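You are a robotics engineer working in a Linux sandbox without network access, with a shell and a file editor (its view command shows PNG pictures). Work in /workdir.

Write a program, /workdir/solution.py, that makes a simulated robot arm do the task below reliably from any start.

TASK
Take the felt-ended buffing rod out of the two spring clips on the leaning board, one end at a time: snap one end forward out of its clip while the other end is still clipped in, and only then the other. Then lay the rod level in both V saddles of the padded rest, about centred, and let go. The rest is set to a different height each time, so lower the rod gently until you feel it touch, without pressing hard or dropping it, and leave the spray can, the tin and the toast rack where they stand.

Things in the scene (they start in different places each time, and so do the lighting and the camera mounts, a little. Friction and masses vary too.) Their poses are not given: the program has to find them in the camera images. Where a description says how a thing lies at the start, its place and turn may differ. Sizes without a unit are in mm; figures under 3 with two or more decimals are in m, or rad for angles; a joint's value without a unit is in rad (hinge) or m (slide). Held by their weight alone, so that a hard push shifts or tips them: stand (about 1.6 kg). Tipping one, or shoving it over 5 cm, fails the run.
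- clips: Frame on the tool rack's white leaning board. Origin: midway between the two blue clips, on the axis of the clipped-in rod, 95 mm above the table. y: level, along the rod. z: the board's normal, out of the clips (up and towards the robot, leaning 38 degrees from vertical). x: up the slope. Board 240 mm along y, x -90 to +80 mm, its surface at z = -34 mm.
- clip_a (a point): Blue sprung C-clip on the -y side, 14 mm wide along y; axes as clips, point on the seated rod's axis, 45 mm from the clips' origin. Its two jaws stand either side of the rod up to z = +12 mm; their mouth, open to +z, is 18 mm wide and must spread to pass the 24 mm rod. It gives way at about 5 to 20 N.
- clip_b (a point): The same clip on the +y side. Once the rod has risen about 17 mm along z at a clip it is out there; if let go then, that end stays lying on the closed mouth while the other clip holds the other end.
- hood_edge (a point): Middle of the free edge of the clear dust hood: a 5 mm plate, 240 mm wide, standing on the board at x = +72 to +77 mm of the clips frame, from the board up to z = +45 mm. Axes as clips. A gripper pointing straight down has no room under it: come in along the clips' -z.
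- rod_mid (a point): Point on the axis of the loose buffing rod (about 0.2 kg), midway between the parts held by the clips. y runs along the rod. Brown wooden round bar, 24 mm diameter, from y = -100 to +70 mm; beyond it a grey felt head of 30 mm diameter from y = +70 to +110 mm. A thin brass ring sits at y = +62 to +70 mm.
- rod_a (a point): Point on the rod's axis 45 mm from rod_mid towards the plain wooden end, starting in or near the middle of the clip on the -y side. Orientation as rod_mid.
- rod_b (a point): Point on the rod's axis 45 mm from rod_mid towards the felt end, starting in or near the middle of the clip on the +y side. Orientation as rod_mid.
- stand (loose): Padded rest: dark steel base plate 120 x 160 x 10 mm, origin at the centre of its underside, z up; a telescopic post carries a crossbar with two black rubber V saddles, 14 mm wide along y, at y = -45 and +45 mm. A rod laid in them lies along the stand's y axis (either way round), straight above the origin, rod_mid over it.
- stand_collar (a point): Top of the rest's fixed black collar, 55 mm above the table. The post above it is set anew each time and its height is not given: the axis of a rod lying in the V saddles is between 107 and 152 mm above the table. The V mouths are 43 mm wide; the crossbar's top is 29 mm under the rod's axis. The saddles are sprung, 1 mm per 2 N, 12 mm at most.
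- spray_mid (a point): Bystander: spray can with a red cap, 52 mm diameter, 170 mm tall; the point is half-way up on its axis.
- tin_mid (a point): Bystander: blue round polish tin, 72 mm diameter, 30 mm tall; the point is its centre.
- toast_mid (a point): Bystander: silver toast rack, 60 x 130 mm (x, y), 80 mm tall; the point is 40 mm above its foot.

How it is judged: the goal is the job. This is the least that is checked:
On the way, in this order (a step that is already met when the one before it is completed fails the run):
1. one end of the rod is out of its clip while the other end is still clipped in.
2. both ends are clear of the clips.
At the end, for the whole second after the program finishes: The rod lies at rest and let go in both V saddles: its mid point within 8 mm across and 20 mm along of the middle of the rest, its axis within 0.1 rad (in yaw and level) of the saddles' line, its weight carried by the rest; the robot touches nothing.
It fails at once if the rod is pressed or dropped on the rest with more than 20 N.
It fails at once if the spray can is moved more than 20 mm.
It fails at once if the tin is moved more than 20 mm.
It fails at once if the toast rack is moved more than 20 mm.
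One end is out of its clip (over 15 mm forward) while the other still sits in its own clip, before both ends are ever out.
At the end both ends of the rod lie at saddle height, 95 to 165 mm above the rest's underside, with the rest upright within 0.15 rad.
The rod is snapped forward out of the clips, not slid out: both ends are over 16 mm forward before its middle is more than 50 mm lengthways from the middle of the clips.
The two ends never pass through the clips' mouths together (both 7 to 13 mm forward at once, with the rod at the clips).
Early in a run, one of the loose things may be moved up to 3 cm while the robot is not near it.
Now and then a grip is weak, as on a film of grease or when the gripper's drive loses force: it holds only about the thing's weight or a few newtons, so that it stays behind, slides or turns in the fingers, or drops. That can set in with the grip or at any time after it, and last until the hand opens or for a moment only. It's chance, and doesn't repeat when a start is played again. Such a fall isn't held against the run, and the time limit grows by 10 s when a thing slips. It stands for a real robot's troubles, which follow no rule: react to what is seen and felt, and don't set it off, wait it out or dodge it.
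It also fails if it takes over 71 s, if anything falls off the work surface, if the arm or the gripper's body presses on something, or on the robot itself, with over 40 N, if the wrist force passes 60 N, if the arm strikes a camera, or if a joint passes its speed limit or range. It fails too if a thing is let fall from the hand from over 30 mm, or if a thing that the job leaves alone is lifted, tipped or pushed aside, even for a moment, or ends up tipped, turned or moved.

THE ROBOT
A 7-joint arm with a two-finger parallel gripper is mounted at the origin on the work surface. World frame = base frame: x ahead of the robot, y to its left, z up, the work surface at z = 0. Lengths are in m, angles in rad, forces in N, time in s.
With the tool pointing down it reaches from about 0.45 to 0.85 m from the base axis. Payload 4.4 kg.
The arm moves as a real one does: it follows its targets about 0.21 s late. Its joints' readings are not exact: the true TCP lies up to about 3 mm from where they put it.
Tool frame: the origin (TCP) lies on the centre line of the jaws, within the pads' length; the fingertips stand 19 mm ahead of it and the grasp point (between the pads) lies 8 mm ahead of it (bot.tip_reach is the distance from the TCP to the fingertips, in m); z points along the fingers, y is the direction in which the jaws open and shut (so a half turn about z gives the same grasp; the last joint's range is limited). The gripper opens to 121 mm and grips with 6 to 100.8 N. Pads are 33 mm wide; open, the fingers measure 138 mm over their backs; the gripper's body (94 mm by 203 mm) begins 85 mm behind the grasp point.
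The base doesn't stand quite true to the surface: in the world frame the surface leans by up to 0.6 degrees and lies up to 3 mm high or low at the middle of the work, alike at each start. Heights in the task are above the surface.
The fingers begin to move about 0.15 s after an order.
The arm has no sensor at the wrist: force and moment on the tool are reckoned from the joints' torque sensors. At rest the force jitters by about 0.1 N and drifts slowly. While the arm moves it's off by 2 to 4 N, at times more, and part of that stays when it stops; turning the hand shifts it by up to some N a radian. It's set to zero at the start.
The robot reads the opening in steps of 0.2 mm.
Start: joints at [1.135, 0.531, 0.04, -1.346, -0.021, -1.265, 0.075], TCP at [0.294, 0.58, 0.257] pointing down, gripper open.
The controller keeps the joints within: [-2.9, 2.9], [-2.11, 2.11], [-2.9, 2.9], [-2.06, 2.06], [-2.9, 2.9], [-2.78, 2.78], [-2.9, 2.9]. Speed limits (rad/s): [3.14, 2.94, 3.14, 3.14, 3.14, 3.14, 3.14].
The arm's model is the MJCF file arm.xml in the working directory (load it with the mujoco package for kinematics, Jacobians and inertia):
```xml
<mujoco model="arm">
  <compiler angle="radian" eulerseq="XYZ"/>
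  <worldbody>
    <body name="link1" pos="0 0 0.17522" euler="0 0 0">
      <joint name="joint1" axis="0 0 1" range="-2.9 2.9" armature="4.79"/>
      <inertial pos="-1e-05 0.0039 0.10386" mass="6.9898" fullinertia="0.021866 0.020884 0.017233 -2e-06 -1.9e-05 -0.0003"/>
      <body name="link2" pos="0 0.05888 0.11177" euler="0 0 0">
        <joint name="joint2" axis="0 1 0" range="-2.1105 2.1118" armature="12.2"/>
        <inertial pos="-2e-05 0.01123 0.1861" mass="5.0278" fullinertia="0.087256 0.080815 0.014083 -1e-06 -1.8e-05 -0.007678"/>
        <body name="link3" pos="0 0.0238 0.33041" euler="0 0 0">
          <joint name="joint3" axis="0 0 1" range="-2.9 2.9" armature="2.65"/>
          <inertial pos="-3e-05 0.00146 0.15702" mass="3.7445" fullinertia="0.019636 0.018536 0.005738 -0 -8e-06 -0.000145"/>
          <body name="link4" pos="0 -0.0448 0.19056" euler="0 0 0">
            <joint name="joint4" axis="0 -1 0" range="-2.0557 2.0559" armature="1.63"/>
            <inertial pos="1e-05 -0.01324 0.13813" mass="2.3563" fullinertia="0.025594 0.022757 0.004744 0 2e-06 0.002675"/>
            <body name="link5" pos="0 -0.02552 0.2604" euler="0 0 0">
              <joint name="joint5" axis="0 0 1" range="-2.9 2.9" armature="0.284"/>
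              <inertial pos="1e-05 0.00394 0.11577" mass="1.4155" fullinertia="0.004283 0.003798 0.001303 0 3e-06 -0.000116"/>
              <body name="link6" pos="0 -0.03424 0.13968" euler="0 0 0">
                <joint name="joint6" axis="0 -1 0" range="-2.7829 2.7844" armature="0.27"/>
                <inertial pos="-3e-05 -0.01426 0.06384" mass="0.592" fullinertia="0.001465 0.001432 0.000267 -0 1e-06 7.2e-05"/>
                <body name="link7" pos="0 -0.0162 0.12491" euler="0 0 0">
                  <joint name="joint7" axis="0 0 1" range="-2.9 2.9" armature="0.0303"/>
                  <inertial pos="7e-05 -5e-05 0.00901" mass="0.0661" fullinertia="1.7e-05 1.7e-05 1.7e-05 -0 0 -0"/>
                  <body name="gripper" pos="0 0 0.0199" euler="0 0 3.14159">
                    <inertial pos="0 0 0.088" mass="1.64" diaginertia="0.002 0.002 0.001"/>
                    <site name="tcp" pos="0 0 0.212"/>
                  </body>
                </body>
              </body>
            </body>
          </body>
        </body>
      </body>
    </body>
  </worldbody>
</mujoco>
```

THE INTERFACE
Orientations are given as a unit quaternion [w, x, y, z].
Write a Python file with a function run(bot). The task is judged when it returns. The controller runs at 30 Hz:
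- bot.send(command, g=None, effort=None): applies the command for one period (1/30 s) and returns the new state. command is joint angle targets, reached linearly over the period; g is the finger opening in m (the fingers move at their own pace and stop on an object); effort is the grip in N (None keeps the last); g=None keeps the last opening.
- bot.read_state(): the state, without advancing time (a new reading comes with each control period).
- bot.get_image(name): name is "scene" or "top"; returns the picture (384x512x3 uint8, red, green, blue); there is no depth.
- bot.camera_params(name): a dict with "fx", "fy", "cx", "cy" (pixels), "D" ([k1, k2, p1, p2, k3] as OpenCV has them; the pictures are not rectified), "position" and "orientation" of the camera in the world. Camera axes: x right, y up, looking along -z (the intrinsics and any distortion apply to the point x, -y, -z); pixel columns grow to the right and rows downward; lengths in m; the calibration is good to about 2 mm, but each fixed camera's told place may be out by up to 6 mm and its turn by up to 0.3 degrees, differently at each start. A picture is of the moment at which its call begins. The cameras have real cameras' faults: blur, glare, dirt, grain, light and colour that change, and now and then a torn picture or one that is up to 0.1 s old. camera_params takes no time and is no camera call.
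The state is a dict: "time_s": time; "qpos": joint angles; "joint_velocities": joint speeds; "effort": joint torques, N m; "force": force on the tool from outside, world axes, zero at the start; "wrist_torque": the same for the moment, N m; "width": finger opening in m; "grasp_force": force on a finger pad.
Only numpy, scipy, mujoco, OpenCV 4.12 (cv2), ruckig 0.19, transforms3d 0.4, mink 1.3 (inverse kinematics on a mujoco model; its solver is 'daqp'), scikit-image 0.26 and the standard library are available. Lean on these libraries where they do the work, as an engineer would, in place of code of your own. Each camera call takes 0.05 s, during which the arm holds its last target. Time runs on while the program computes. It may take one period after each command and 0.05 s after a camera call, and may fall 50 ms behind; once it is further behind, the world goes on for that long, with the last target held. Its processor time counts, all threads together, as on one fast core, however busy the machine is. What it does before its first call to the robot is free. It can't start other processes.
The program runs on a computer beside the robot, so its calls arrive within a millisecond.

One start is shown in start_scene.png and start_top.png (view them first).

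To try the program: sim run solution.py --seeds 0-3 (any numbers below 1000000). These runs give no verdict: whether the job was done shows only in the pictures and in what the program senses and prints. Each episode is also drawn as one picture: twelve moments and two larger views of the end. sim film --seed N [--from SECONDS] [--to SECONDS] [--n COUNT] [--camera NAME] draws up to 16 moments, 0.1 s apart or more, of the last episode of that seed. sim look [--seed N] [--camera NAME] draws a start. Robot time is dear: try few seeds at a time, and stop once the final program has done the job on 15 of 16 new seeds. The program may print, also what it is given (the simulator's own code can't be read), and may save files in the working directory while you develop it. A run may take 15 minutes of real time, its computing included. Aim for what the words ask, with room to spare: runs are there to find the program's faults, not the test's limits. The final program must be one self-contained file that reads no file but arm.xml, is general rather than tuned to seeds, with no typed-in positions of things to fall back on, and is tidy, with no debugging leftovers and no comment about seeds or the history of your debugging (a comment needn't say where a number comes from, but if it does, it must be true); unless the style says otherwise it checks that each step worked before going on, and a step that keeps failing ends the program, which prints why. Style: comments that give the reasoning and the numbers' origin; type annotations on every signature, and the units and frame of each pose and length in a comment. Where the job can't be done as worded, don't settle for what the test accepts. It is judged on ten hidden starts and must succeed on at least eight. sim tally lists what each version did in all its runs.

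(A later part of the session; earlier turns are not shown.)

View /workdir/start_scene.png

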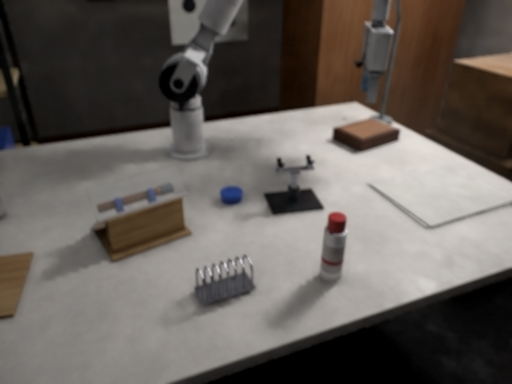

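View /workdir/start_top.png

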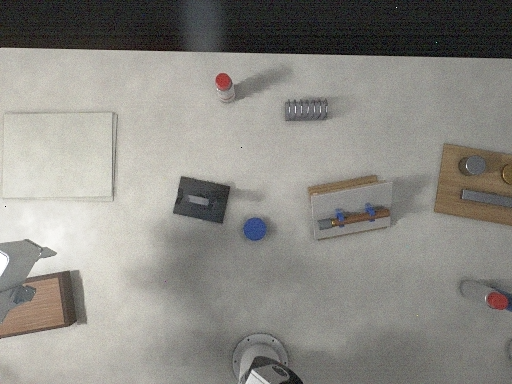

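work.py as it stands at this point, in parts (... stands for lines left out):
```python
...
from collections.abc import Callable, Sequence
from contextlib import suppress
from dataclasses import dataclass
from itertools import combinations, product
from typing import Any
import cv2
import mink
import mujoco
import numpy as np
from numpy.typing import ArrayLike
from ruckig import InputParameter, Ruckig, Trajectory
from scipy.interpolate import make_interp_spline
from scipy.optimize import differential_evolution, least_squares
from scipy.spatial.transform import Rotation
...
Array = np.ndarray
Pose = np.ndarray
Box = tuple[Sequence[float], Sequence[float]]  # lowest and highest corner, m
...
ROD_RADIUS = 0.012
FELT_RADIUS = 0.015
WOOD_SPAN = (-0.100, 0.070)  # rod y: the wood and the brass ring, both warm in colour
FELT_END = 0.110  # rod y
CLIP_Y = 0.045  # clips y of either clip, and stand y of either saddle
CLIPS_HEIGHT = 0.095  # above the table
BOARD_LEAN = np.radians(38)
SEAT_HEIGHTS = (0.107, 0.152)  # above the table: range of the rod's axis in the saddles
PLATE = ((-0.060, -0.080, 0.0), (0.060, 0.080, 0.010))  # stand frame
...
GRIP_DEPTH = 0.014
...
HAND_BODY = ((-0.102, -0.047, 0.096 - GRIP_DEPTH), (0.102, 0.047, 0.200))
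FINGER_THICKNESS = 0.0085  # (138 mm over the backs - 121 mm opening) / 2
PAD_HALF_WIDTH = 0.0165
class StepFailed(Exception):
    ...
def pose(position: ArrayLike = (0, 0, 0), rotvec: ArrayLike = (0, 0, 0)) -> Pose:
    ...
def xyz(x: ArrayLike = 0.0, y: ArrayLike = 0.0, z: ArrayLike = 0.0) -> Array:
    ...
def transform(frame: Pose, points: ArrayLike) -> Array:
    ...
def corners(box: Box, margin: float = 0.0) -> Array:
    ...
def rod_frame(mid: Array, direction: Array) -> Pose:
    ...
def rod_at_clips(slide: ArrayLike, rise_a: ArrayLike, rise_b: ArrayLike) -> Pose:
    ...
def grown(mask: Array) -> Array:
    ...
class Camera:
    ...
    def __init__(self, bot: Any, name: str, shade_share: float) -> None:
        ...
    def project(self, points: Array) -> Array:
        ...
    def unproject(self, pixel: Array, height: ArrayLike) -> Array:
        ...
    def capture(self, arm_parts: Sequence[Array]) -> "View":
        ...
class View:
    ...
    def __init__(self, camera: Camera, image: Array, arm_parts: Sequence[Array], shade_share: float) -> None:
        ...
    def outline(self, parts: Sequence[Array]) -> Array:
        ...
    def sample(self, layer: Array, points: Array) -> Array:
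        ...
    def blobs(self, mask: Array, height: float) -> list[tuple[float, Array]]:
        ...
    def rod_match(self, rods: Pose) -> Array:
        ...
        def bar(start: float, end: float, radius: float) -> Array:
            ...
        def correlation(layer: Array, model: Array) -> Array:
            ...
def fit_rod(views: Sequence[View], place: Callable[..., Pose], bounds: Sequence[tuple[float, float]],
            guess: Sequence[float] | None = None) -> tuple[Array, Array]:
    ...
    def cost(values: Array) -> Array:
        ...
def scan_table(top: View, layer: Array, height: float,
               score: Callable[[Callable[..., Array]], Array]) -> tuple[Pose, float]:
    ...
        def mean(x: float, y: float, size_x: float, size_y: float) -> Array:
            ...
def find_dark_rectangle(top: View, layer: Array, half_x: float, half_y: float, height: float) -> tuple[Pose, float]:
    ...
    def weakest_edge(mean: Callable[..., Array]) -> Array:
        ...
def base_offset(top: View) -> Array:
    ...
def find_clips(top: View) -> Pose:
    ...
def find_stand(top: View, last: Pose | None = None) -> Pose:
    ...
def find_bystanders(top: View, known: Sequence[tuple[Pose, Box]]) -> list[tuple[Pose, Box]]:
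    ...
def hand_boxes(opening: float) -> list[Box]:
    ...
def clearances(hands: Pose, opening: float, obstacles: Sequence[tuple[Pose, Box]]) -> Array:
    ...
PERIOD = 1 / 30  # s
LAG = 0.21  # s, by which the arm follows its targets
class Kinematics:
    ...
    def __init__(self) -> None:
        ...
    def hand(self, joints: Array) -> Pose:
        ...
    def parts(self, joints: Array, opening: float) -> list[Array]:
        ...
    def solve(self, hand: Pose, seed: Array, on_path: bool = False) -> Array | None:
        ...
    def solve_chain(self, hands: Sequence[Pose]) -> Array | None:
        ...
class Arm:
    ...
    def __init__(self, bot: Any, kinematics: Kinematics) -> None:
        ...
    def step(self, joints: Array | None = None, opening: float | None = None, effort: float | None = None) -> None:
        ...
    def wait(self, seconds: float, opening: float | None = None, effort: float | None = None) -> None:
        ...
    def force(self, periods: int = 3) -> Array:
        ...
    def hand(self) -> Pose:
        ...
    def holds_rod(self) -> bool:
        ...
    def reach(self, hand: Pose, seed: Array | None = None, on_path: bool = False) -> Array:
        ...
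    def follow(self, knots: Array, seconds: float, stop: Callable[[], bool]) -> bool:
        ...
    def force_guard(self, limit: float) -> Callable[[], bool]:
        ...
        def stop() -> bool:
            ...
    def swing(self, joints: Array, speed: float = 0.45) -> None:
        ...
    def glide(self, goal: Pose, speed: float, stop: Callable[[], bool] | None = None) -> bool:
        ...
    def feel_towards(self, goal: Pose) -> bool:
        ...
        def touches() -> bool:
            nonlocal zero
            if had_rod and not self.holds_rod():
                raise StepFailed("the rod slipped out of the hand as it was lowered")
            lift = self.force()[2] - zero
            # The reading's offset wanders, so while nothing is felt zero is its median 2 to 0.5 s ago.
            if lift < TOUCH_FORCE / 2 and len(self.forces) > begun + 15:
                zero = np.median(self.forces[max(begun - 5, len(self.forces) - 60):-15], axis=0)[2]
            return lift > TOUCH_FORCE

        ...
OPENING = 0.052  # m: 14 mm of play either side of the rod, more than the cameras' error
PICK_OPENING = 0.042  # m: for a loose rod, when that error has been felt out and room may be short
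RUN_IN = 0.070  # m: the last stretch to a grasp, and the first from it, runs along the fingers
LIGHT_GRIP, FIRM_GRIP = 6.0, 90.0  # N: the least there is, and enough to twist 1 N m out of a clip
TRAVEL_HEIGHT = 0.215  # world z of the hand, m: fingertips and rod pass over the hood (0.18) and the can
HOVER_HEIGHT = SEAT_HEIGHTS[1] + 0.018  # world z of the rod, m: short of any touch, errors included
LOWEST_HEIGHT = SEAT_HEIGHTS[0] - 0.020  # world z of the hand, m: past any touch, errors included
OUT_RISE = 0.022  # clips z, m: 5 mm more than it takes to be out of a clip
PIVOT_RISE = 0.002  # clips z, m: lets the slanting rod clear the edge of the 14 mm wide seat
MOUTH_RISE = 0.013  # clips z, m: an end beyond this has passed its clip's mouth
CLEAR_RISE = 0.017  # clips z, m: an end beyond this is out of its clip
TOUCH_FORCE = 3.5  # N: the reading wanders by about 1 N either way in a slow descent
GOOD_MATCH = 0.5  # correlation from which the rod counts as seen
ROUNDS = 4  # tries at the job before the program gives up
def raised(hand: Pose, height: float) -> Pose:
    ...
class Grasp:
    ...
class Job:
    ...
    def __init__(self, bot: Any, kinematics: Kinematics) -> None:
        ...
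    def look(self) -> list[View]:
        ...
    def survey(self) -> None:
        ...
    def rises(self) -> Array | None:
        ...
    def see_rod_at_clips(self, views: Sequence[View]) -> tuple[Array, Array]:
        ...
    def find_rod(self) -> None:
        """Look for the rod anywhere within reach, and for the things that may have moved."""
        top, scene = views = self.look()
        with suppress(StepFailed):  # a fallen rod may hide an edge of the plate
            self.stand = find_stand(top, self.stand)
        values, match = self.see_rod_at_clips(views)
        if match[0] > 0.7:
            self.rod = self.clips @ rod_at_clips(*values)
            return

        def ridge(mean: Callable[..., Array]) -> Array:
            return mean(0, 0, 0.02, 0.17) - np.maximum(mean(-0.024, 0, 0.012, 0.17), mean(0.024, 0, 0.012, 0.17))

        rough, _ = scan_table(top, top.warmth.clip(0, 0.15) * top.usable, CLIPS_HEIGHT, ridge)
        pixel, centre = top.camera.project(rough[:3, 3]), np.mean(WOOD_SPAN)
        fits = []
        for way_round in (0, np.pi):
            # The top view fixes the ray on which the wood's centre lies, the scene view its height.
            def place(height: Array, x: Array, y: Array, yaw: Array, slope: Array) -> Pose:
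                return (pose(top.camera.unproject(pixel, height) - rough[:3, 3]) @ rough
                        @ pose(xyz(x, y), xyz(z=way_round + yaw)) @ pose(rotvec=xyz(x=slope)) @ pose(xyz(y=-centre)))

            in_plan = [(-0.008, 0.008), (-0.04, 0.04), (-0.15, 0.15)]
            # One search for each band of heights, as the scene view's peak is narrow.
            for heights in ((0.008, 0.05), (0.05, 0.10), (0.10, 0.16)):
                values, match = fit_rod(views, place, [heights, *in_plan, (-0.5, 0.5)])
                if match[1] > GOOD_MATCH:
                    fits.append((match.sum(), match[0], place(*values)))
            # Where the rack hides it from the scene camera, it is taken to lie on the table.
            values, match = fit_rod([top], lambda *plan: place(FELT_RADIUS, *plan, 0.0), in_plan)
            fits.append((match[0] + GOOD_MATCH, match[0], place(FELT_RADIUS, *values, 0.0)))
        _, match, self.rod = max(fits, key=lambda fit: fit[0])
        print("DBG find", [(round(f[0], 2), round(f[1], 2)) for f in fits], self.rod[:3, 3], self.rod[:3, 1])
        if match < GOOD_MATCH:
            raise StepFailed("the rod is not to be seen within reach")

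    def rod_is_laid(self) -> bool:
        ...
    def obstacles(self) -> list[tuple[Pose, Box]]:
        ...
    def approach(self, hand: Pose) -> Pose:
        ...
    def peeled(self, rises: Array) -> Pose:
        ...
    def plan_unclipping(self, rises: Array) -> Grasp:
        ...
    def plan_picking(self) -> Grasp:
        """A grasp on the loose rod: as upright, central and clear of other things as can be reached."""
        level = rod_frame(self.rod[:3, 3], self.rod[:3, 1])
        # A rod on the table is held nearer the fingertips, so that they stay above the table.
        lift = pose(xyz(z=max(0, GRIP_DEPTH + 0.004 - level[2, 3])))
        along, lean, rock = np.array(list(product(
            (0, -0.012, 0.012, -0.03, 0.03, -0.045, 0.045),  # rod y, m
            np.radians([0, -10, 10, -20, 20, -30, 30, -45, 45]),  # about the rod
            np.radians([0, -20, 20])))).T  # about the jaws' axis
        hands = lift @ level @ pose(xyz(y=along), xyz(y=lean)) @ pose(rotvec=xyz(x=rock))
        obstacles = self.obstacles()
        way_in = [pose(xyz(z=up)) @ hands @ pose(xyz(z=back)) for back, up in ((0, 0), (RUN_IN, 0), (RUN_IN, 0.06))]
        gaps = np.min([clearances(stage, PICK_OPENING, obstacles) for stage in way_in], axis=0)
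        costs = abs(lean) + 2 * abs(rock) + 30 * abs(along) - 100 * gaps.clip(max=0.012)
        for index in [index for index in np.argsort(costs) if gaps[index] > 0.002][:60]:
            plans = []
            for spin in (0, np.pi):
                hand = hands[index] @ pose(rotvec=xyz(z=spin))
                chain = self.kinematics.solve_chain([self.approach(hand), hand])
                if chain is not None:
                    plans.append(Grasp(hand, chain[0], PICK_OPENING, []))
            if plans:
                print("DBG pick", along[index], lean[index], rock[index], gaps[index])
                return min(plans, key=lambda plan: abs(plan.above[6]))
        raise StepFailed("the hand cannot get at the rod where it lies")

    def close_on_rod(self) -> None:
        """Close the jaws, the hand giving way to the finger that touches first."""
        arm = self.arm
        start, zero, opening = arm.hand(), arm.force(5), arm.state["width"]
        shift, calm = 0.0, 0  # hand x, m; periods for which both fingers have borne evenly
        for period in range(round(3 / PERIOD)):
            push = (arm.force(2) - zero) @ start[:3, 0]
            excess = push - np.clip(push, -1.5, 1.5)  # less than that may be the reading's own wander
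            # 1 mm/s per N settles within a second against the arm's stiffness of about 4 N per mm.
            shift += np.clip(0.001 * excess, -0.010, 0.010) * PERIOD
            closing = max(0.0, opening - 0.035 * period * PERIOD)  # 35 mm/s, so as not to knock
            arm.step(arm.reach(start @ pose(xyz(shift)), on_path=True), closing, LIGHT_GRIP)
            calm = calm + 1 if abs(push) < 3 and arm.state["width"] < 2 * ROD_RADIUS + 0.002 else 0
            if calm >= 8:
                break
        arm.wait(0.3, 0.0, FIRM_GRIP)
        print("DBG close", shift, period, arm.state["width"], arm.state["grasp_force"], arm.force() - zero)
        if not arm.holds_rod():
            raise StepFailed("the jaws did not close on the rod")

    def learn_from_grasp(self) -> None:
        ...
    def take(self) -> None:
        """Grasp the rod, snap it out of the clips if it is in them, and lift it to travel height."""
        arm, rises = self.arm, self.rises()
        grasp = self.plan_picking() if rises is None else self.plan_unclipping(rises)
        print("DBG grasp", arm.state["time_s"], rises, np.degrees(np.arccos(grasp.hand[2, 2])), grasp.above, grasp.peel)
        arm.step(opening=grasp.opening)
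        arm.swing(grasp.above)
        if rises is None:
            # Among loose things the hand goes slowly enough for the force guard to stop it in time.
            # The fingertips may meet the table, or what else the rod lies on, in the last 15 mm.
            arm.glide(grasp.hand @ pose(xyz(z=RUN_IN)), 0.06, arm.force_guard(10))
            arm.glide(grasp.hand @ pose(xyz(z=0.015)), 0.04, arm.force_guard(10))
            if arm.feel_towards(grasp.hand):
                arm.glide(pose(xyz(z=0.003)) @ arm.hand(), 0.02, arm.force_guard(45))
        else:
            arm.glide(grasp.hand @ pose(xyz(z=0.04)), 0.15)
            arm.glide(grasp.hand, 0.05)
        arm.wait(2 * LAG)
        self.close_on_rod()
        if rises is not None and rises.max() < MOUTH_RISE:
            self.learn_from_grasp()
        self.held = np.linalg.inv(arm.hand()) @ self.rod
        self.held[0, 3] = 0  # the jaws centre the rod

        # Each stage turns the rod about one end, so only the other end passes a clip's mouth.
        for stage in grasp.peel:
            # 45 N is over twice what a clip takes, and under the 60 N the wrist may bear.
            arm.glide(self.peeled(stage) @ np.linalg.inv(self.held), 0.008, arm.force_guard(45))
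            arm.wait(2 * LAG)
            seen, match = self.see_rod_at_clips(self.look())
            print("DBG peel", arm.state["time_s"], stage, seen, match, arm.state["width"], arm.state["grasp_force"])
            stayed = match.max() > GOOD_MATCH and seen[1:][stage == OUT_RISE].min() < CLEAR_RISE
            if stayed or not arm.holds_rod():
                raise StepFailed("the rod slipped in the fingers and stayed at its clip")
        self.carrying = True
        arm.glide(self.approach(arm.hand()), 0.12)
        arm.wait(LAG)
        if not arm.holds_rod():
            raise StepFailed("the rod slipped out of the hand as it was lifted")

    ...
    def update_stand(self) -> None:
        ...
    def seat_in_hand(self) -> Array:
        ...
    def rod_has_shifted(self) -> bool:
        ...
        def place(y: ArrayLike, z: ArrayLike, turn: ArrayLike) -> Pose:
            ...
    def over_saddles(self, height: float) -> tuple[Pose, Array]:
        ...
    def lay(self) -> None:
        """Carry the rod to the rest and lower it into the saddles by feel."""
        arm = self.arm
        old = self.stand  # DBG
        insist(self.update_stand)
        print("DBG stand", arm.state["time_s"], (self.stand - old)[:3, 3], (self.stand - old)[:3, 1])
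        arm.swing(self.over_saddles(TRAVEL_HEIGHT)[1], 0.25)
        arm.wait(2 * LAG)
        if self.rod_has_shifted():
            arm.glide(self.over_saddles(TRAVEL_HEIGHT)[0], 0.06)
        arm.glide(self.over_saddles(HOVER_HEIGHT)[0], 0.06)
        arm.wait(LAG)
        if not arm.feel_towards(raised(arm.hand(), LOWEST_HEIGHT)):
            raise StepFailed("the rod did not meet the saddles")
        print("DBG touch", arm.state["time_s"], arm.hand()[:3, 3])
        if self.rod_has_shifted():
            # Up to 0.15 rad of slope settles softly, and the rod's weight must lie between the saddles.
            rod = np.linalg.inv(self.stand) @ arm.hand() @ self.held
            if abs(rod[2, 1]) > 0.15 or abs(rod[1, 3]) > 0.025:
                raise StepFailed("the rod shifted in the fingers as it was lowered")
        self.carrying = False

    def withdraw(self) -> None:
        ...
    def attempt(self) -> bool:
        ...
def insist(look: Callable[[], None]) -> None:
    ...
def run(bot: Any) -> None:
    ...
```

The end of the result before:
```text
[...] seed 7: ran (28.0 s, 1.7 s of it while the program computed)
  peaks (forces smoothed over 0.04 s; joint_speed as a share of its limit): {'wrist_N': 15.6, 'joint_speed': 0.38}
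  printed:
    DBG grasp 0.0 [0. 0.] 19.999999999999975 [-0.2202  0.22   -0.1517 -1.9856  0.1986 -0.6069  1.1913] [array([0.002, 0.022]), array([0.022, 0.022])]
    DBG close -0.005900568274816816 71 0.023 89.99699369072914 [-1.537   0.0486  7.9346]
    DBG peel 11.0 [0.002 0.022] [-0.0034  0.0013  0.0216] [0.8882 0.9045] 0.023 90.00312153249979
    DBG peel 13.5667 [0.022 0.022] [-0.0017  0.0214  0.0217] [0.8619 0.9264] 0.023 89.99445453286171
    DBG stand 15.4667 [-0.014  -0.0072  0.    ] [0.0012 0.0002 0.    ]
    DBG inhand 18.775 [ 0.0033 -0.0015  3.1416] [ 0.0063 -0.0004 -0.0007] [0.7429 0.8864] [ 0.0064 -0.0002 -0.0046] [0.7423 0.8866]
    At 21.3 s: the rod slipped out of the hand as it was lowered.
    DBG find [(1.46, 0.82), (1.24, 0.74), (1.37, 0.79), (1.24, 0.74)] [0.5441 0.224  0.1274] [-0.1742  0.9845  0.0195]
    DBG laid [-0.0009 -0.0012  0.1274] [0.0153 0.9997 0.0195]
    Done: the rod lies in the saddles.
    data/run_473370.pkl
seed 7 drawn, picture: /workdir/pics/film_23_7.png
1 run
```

```bash
cd /workdir; f=$(sim film --seed 3 --from 15.8 --to 20.2 --n 6 --camera scene | awk '{print $2}'); python -c "
import cv2;cv2.imwrite('pics/z.png',cv2.resize(cv2.imread('$f'),None,fx=1.6,fy=1.6,interpolation=cv2.INTER_CUBIC))"
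```

View /workdir/pics/z.png

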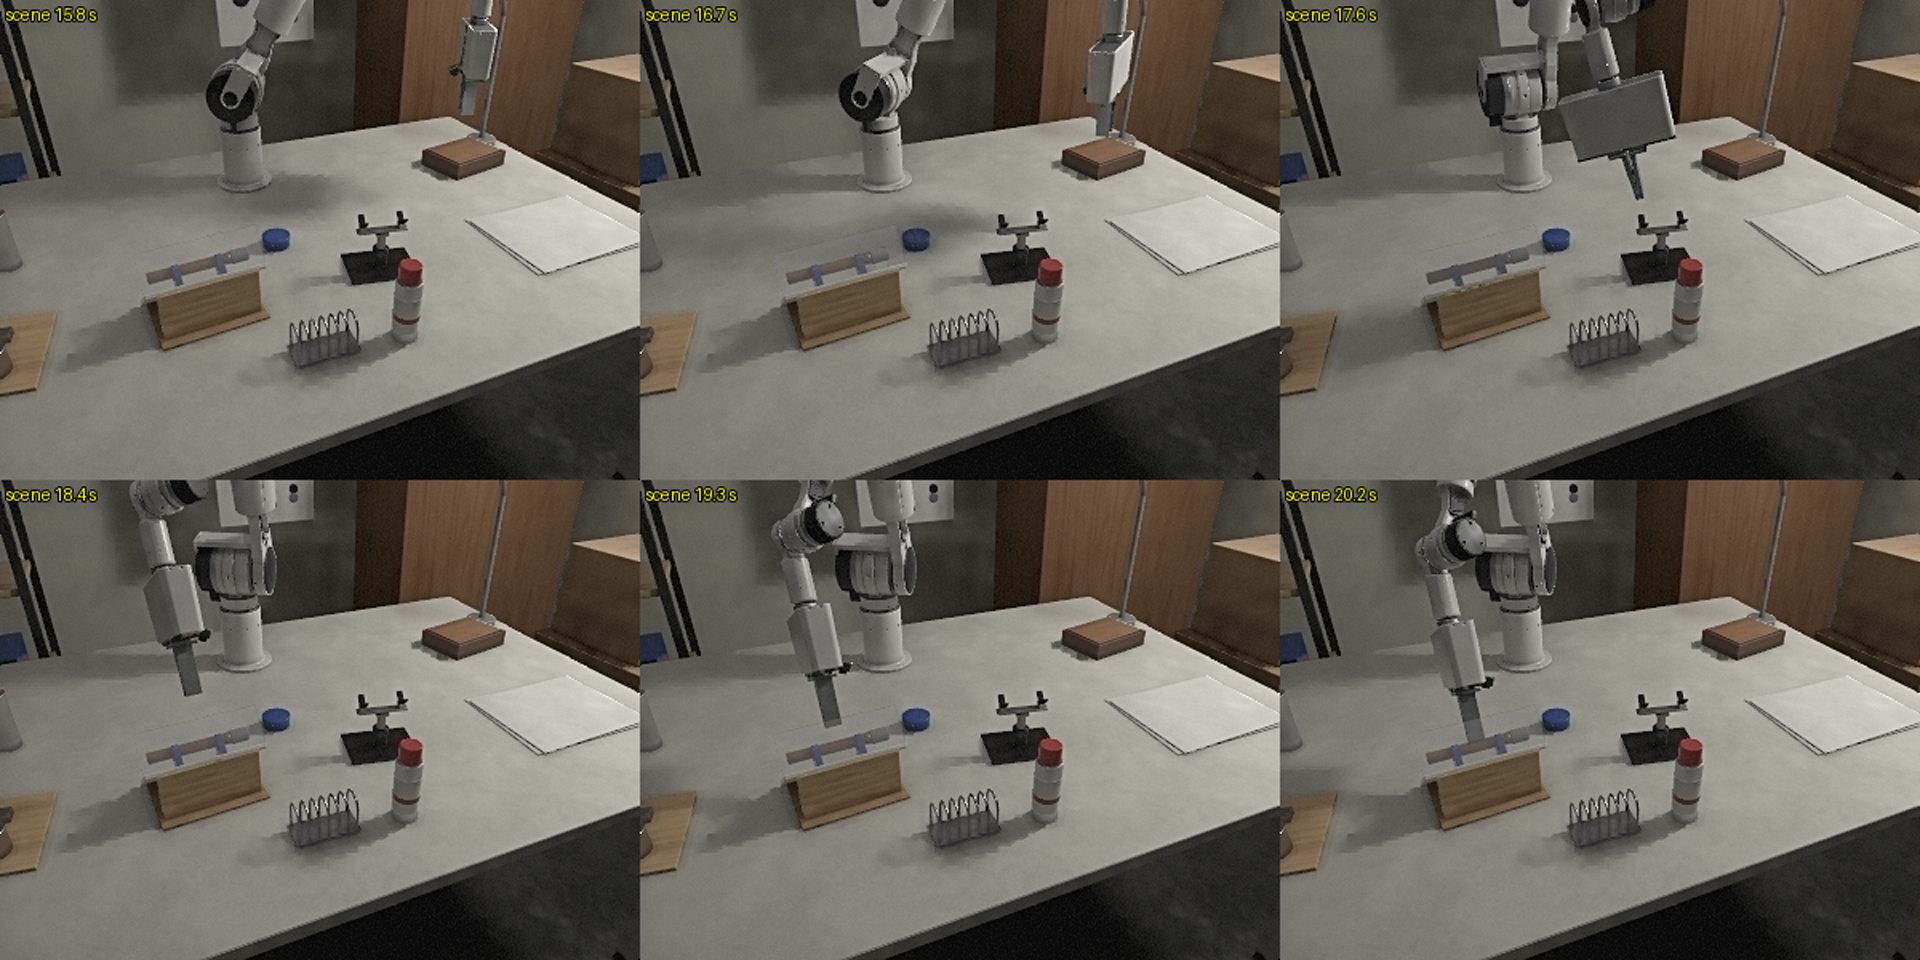

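```bash
cd /workdir; python - <<'E'
s=open('work.py').read()
def rep(a,b):
    global s
    assert s.count(a)==1,(s.count(a),a)
    s=s.replace(a,b)
def between(a,b,c):
    global s
    i=s.index(a);j=s.index(b,i);s=s[:i]+c+s[j:]
between("        arm.step(opening=grasp.opening)","        self.close_on_rod()","        self.go_to(grasp)\n")
rep("    def close_on_rod(",'''    def go_to(self, grasp: Grasp) -> None:
        """Bring the open jaws round the rod, slowing down where they could meet something."""
        arm = self.arm
        arm.step(opening=grasp.opening)
        arm.swing(grasp.above)
        if abs(arm.state["width"] - grasp.opening) > 0.003:
            raise StepFailed("the jaws did not open")
        if grasp.peel:
            arm.glide(grasp.hand @ pose(xyz(z=0.035)), 0.15)
            arm.glide(grasp.hand, 0.025, arm.force_guard(10))
        else:
            # The fingertips may meet the table, or what else the rod lies on, in the last 15 mm.
            arm.glide(grasp.hand @ pose(xyz(z=RUN_IN)), 0.06, arm.force_guard(12))
            arm.glide(grasp.hand @ pose(xyz(z=0.015)), 0.03, arm.force_guard(10))
            if arm.feel_towards(grasp.hand):
                arm.glide(pose(xyz(z=0.003)) @ arm.hand(), 0.02, arm.force_guard(45))
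        arm.wait(2 * LAG)

    def close_on_rod(''')
rep("-0.03, 0.03, -0.045, 0.045)","-0.025, 0.025, -0.04, 0.04)")
rep('''        _, match, self.rod = max(fits, key=lambda fit: fit[0])
''','''
        def as_left(rod: Pose) -> bool:
            return np.linalg.norm((rod - self.rod)[:3, 3]) < 0.05 and rod[:3, 1] @ self.rod[:3, 1] > 0.9

        # The grey felt can be faint, so a rod that still lies where it was left is taken not to have turned round.
        _, match, self.rod = max(fits, key=lambda fit: fit[0] + 0.1 * as_left(fit[2]))
''')
rep('''as it was lowered")
        self.carrying = False
''','''as it was lowered")
        self.rod, self.carrying = arm.hand() @ self.held, False
''')
open('work.py','w').write(s)
E
cat > inj.sh <<'E'
# usage: inj.sh seed delay [sed-expr]: drop the rod `delay` s after the first carry starts
cat work.py hook.py | sed -e "${3:-}" > inj.py; cat >> inj.py <<F
_T=[];_us=Job.update_stand
def _u(j):
    _us(j)
    if not _T:
        _T.append(j.arm.state['time_s']+$2)
        if $2>100: j.stand=j.stand@pose(xyz(y=.017))
Job.update_stand=_u
def _fault(s,g,e):
    if _T and 0<=s.L[-1]['time_s']-_T[0]<.5: return 0.028,e
    if _T and .5<=s.L[-1]['time_s']-_T[0]<.6: return 0.0,e
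    return g,e
F
sim run inj.py --seeds $1
E
(bash inj.sh 3 1.78; bash inj.sh 2 1.66 's/np.radians(\[0, -20, 20\])/np.radians([-25, 25])/'; bash inj.sh 5 999) | grep -v -e survey -e felt -e hidden
```

```text
seed 3: stopped at 71.00 s: out of time (71.0 s, 4.12 s of it while the program computed)
  peaks (forces smoothed over 0.04 s; joint_speed as a share of its limit): {'wrist_N': 16.86, 'joint_speed': 0.38}
  printed:
    DBG grasp 0.0 [0. 0.] 25.999999999999996 [-0.6209  0.2527  0.0936 -1.9386  0.408  -0.6113  0.6669] [array([0.002, 0.022]), array([0.022, 0.022])]
    DBG close -3.064060477211206e-05 35 0.023 90.00001698732376 [-1.9617 -0.3357  2.0111]
    DBG peel 10.7917 [0.002 0.022] [-0.0043  0.0022  0.0223] [0.893  0.8012] 0.023 90.00444866716862
    DBG peel 13.375 [0.022 0.022] [-0.0034  0.0222  0.0218] [0.8892 0.8052] 0.023 90.00035505741835
    DBG stand 15.3417 [ 0.0209 -0.0082  0.    ] [ 0.0005 -0.0001  0.    ]
    At 18.6 s: the rod slipped out of the hand.
    DBG find [(1.48, 0.89), (1.4, 0.9), (1.4, 0.9)] [ 0.7438 -0.0201  0.0133] [ 0.4373  0.8991 -0.019 ]
    DBG laid [ 0.189  -0.1469  0.0133] [ 0.2461  0.9691 -0.019 ]
    DBG pick -0.04 0.0 0.0 0.004605985954870759
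    DBG grasp 23.4167 None 1.0914716140445202 [-0.0502  0.7073  0.0713 -1.1277 -0.0655 -1.3169 -1.0972] []
    DBG close 0.0 27 0.023 89.53694723546505 [ 0.3364 -0.2964  0.1495]
    DBG stand 38.6083 [0. 0. 0.] [0. 0. 0.]
    DBG inhand 40.8417 [ 0.0401 -0.0047 -0.    ] [-0.0026  0.0007  0.0395] [-0.2103  0.8877] [0.0499 0.0029 0.061 ] [-0.      0.8931]
    DBG lift 4.141629103576578
    DBG touch 47.0583 [0.5859 0.1492 0.1404]
    DBG inhand 47.0583 [ 0.0401 -0.0047 -0.    ] [-0.0021  0.0015  0.0119] [-0.2233  0.8203] [-0.0022  0.0017  0.0132] [-0.2178  0.8203]
    DBG find [(1.58, 0.74), (1.21, 0.71), (1.51, 0.76), (1.2, 0.7)] [0.5936 0.1887 0.1333] [ 0.2061  0.9785 -0.0046]
    DBG laid [-0.0004  0.027   0.1333] [ 0.0039  1.     -0.0046]
    DBG pick -0.025 0.0 0.0 0.019285511289832045
    DBG grasp 51.5667 None 0.2646231685526806 [ 0.3341  0.4948  0.0048 -1.5113 -0.0069 -1.1379 -1.022 ] []
    DBG close 0.0 27 0.023 89.90633077919483 [-0.2146  0.1583  0.6961]
    DBG stand 63.2167 [0. 0. 0.] [0. 0. 0.]
    DBG inhand 64.45 [ 0.025  0.    -0.   ] [-0.0028 -0.0004  0.0025] [0.5036 0.8808] [-0.0028 -0.0002  0.0016] [0.5039 0.8809]
    DBG lift 4.730761457374496
    DBG touch 70.8833 [0.586  0.1494 0.1328]
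seed 3 drawn, picture: /workdir/pics/film_24_3.png
1 run
seed 2: ran (54.59 s, 3.82 s of it while the program computed)
  peaks (forces smoothed over 0.04 s; joint_speed as a share of its limit): {'wrist_N': 15.25, 'joint_speed': 0.38}
  printed:
    DBG grasp 0.0 [ 0. -0.] 19.999999999999975 [ 1.0731  0.2969 -0.2322 -1.9631 -0.3506 -0.7442 -0.2735] [array([0.022, 0.002]), array([0.022, 0.022])]
    DBG close 0.0 35 0.023 89.99359231442213 [ 0.0676 -0.2138  0.2711]
    DBG peel 9.2583 [0.022 0.002] [0.0004 0.0209 0.0002] [0.8842 0.8169] 0.023 89.9963478371501
    DBG peel 11.7583 [0.022 0.022] [-0.0006  0.0221  0.0219] [0.8784 0.8296] 0.023 89.99449219554663
    DBG stand 13.6583 [0.0149 0.0103 0.    ] [ 0.0041 -0.0011  0.    ]
    At 16.8 s: the rod slipped out of the hand.
    DBG find [(1.74, 0.9), (1.41, 0.91), (1.57, 0.88), (1.38, 0.88)] [ 0.6877 -0.111   0.009 ] [0.7783 0.6278 0.0125]
    DBG laid [0.1908 0.0437 0.009 ] [0.583  0.8124 0.0125]
    DBG pick 0.0 0.0 0.4363323129985824 0.01265993513632584
    DBG grasp 21.4917 None 25.71634601951798 [-0.465   0.4589  0.1789 -1.6063  0.3887 -0.8671 -1.2142] []
    DBG lift 13.856646460741182
    DBG close 0.0 27 0.023 89.98021222651005 [-0.054   0.3499 -0.0075]
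    DBG stand 37.8417 [0.0001 0.     0.    ] [-0.0019  0.0005  0.    ]
    DBG inhand 39.95 [-0.0051 -0.013  -0.4362] [0.003  0.0023 0.0031] [0.8089 0.8606] [0.0026 0.0023 0.0021] [0.8101 0.8597]
    DBG lift 6.364582913830398
    DBG touch 46.725 [ 0.4924 -0.1033  0.1441]
    DBG inhand 46.725 [-0.0051 -0.013  -0.4362] [ 0.0032  0.0013 -0.0116] [0.7994 0.8658] [ 0.0032  0.001  -0.0105] [0.7991 0.866 ]
    DBG find [(1.72, 0.83), (1.25, 0.75), (1.52, 0.79), (1.24, 0.74)] [ 0.4921 -0.1005  0.1336] [0.2659 0.9639 0.0092]
    DBG laid [-0.0004  0.0016  0.1336] [0.0016 1.     0.0092]
    Done: the rod lies in the saddles.
    data/run_487977.pkl
seed 2 drawn, picture: /workdir/pics/film_25_2.png
1 run
seed 5: ran (53.29 s, 4.22 s of it while the program computed)
  peaks (forces smoothed over 0.04 s; joint_speed as a share of its limit): {'wrist_N': 18.73, 'joint_speed': 0.38}
  printed:
    DBG grasp 0.0 [ 0. -0.] 19.999999999999975 [-0.4045  0.2093 -0.0823 -1.9856  0.249  -0.637   1.0045] [array([0.002, 0.022]), array([0.022, 0.022])]
    DBG close -0.004802494878683999 78 0.0238 10.837571918964386 [-0.7107 -0.7531  1.0735]
    DBG peel 12.0 [0.002 0.022] [-0.0005  0.0016  0.0203] [0.878  0.8356] 0.023 89.9966455064714
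    DBG peel 14.5667 [0.022 0.022] [-0.001   0.0221  0.0198] [0.8682 0.8672] 0.023 90.0001410394907
    DBG stand 16.5167 [-0.0213  0.0277  0.    ] [-0.002   0.0006  0.    ]
    DBG inhand 19.8917 [ 0.0009 -0.0015  3.1416] [ 0.0008 -0.0022  0.0334] [0.5931 0.9057] [ 0.0007 -0.0022  0.029 ] [0.593  0.9065]
    DBG lift 3.7865550486767656
    DBG touch 23.7917 [0.5491 0.2404 0.1595]
    DBG inhand 23.7917 [ 0.0009 -0.0015  3.1416] [ 0.0008 -0.0033  0.0341] [0.6589 0.8726] [ 0.0007 -0.0035  0.0371] [0.6577 0.8732]
    DBG find [(1.68, 0.77), (1.18, 0.68), (1.55, 0.77), (1.19, 0.69)] [0.5491 0.2384 0.1539] [ 0.2742  0.9617 -0.0025]
    DBG laid [0.0006 0.016  0.1539] [ 0.0015  1.     -0.0025]
    DBG pick -0.012 0.0 0.0 0.017405886416265025
    DBG grasp 29.0333 None 0.14187023651267697 [ 0.462   0.454  -0.0033 -1.5546 -0.0004 -1.1346 -0.8339] []
    DBG close -0.0010770266268326674 32 0.0238 4.040675573050976 [-2.211   1.0954 -0.6354]
    DBG stand 40.65 [0. 0. 0.] [0. 0. 0.]
    DBG inhand 41.9167 [ 0.012  0.    -0.   ] [ 0.001  -0.0037  0.0103] [0.4939 0.9092] [-0.0022 -0.0038  0.0077] [0.5218 0.8944]
    DBG lift 6.882392530537604
    DBG touch 46.1333 [0.541  0.2116 0.1552]
    DBG inhand 46.1333 [ 0.012  0.    -0.   ] [-0.0002 -0.0047  0.0028] [0.5169 0.8778] [ 0.0002 -0.0048  0.0024] [0.5139 0.8799]
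    DBG find [(1.7, 0.79), (1.18, 0.68), (1.53, 0.76), (1.19, 0.69)] [0.5467 0.2228 0.1539] [0.2862 0.9582 0.0009]
    DBG laid [0.0004 0.0002 0.1539] [0.007  1.     0.0009]
    Done: the rod lies in the saddles.
    data/run_486518.pkl
seed 5 drawn, picture: /workdir/pics/film_26_5.png
1 run
```

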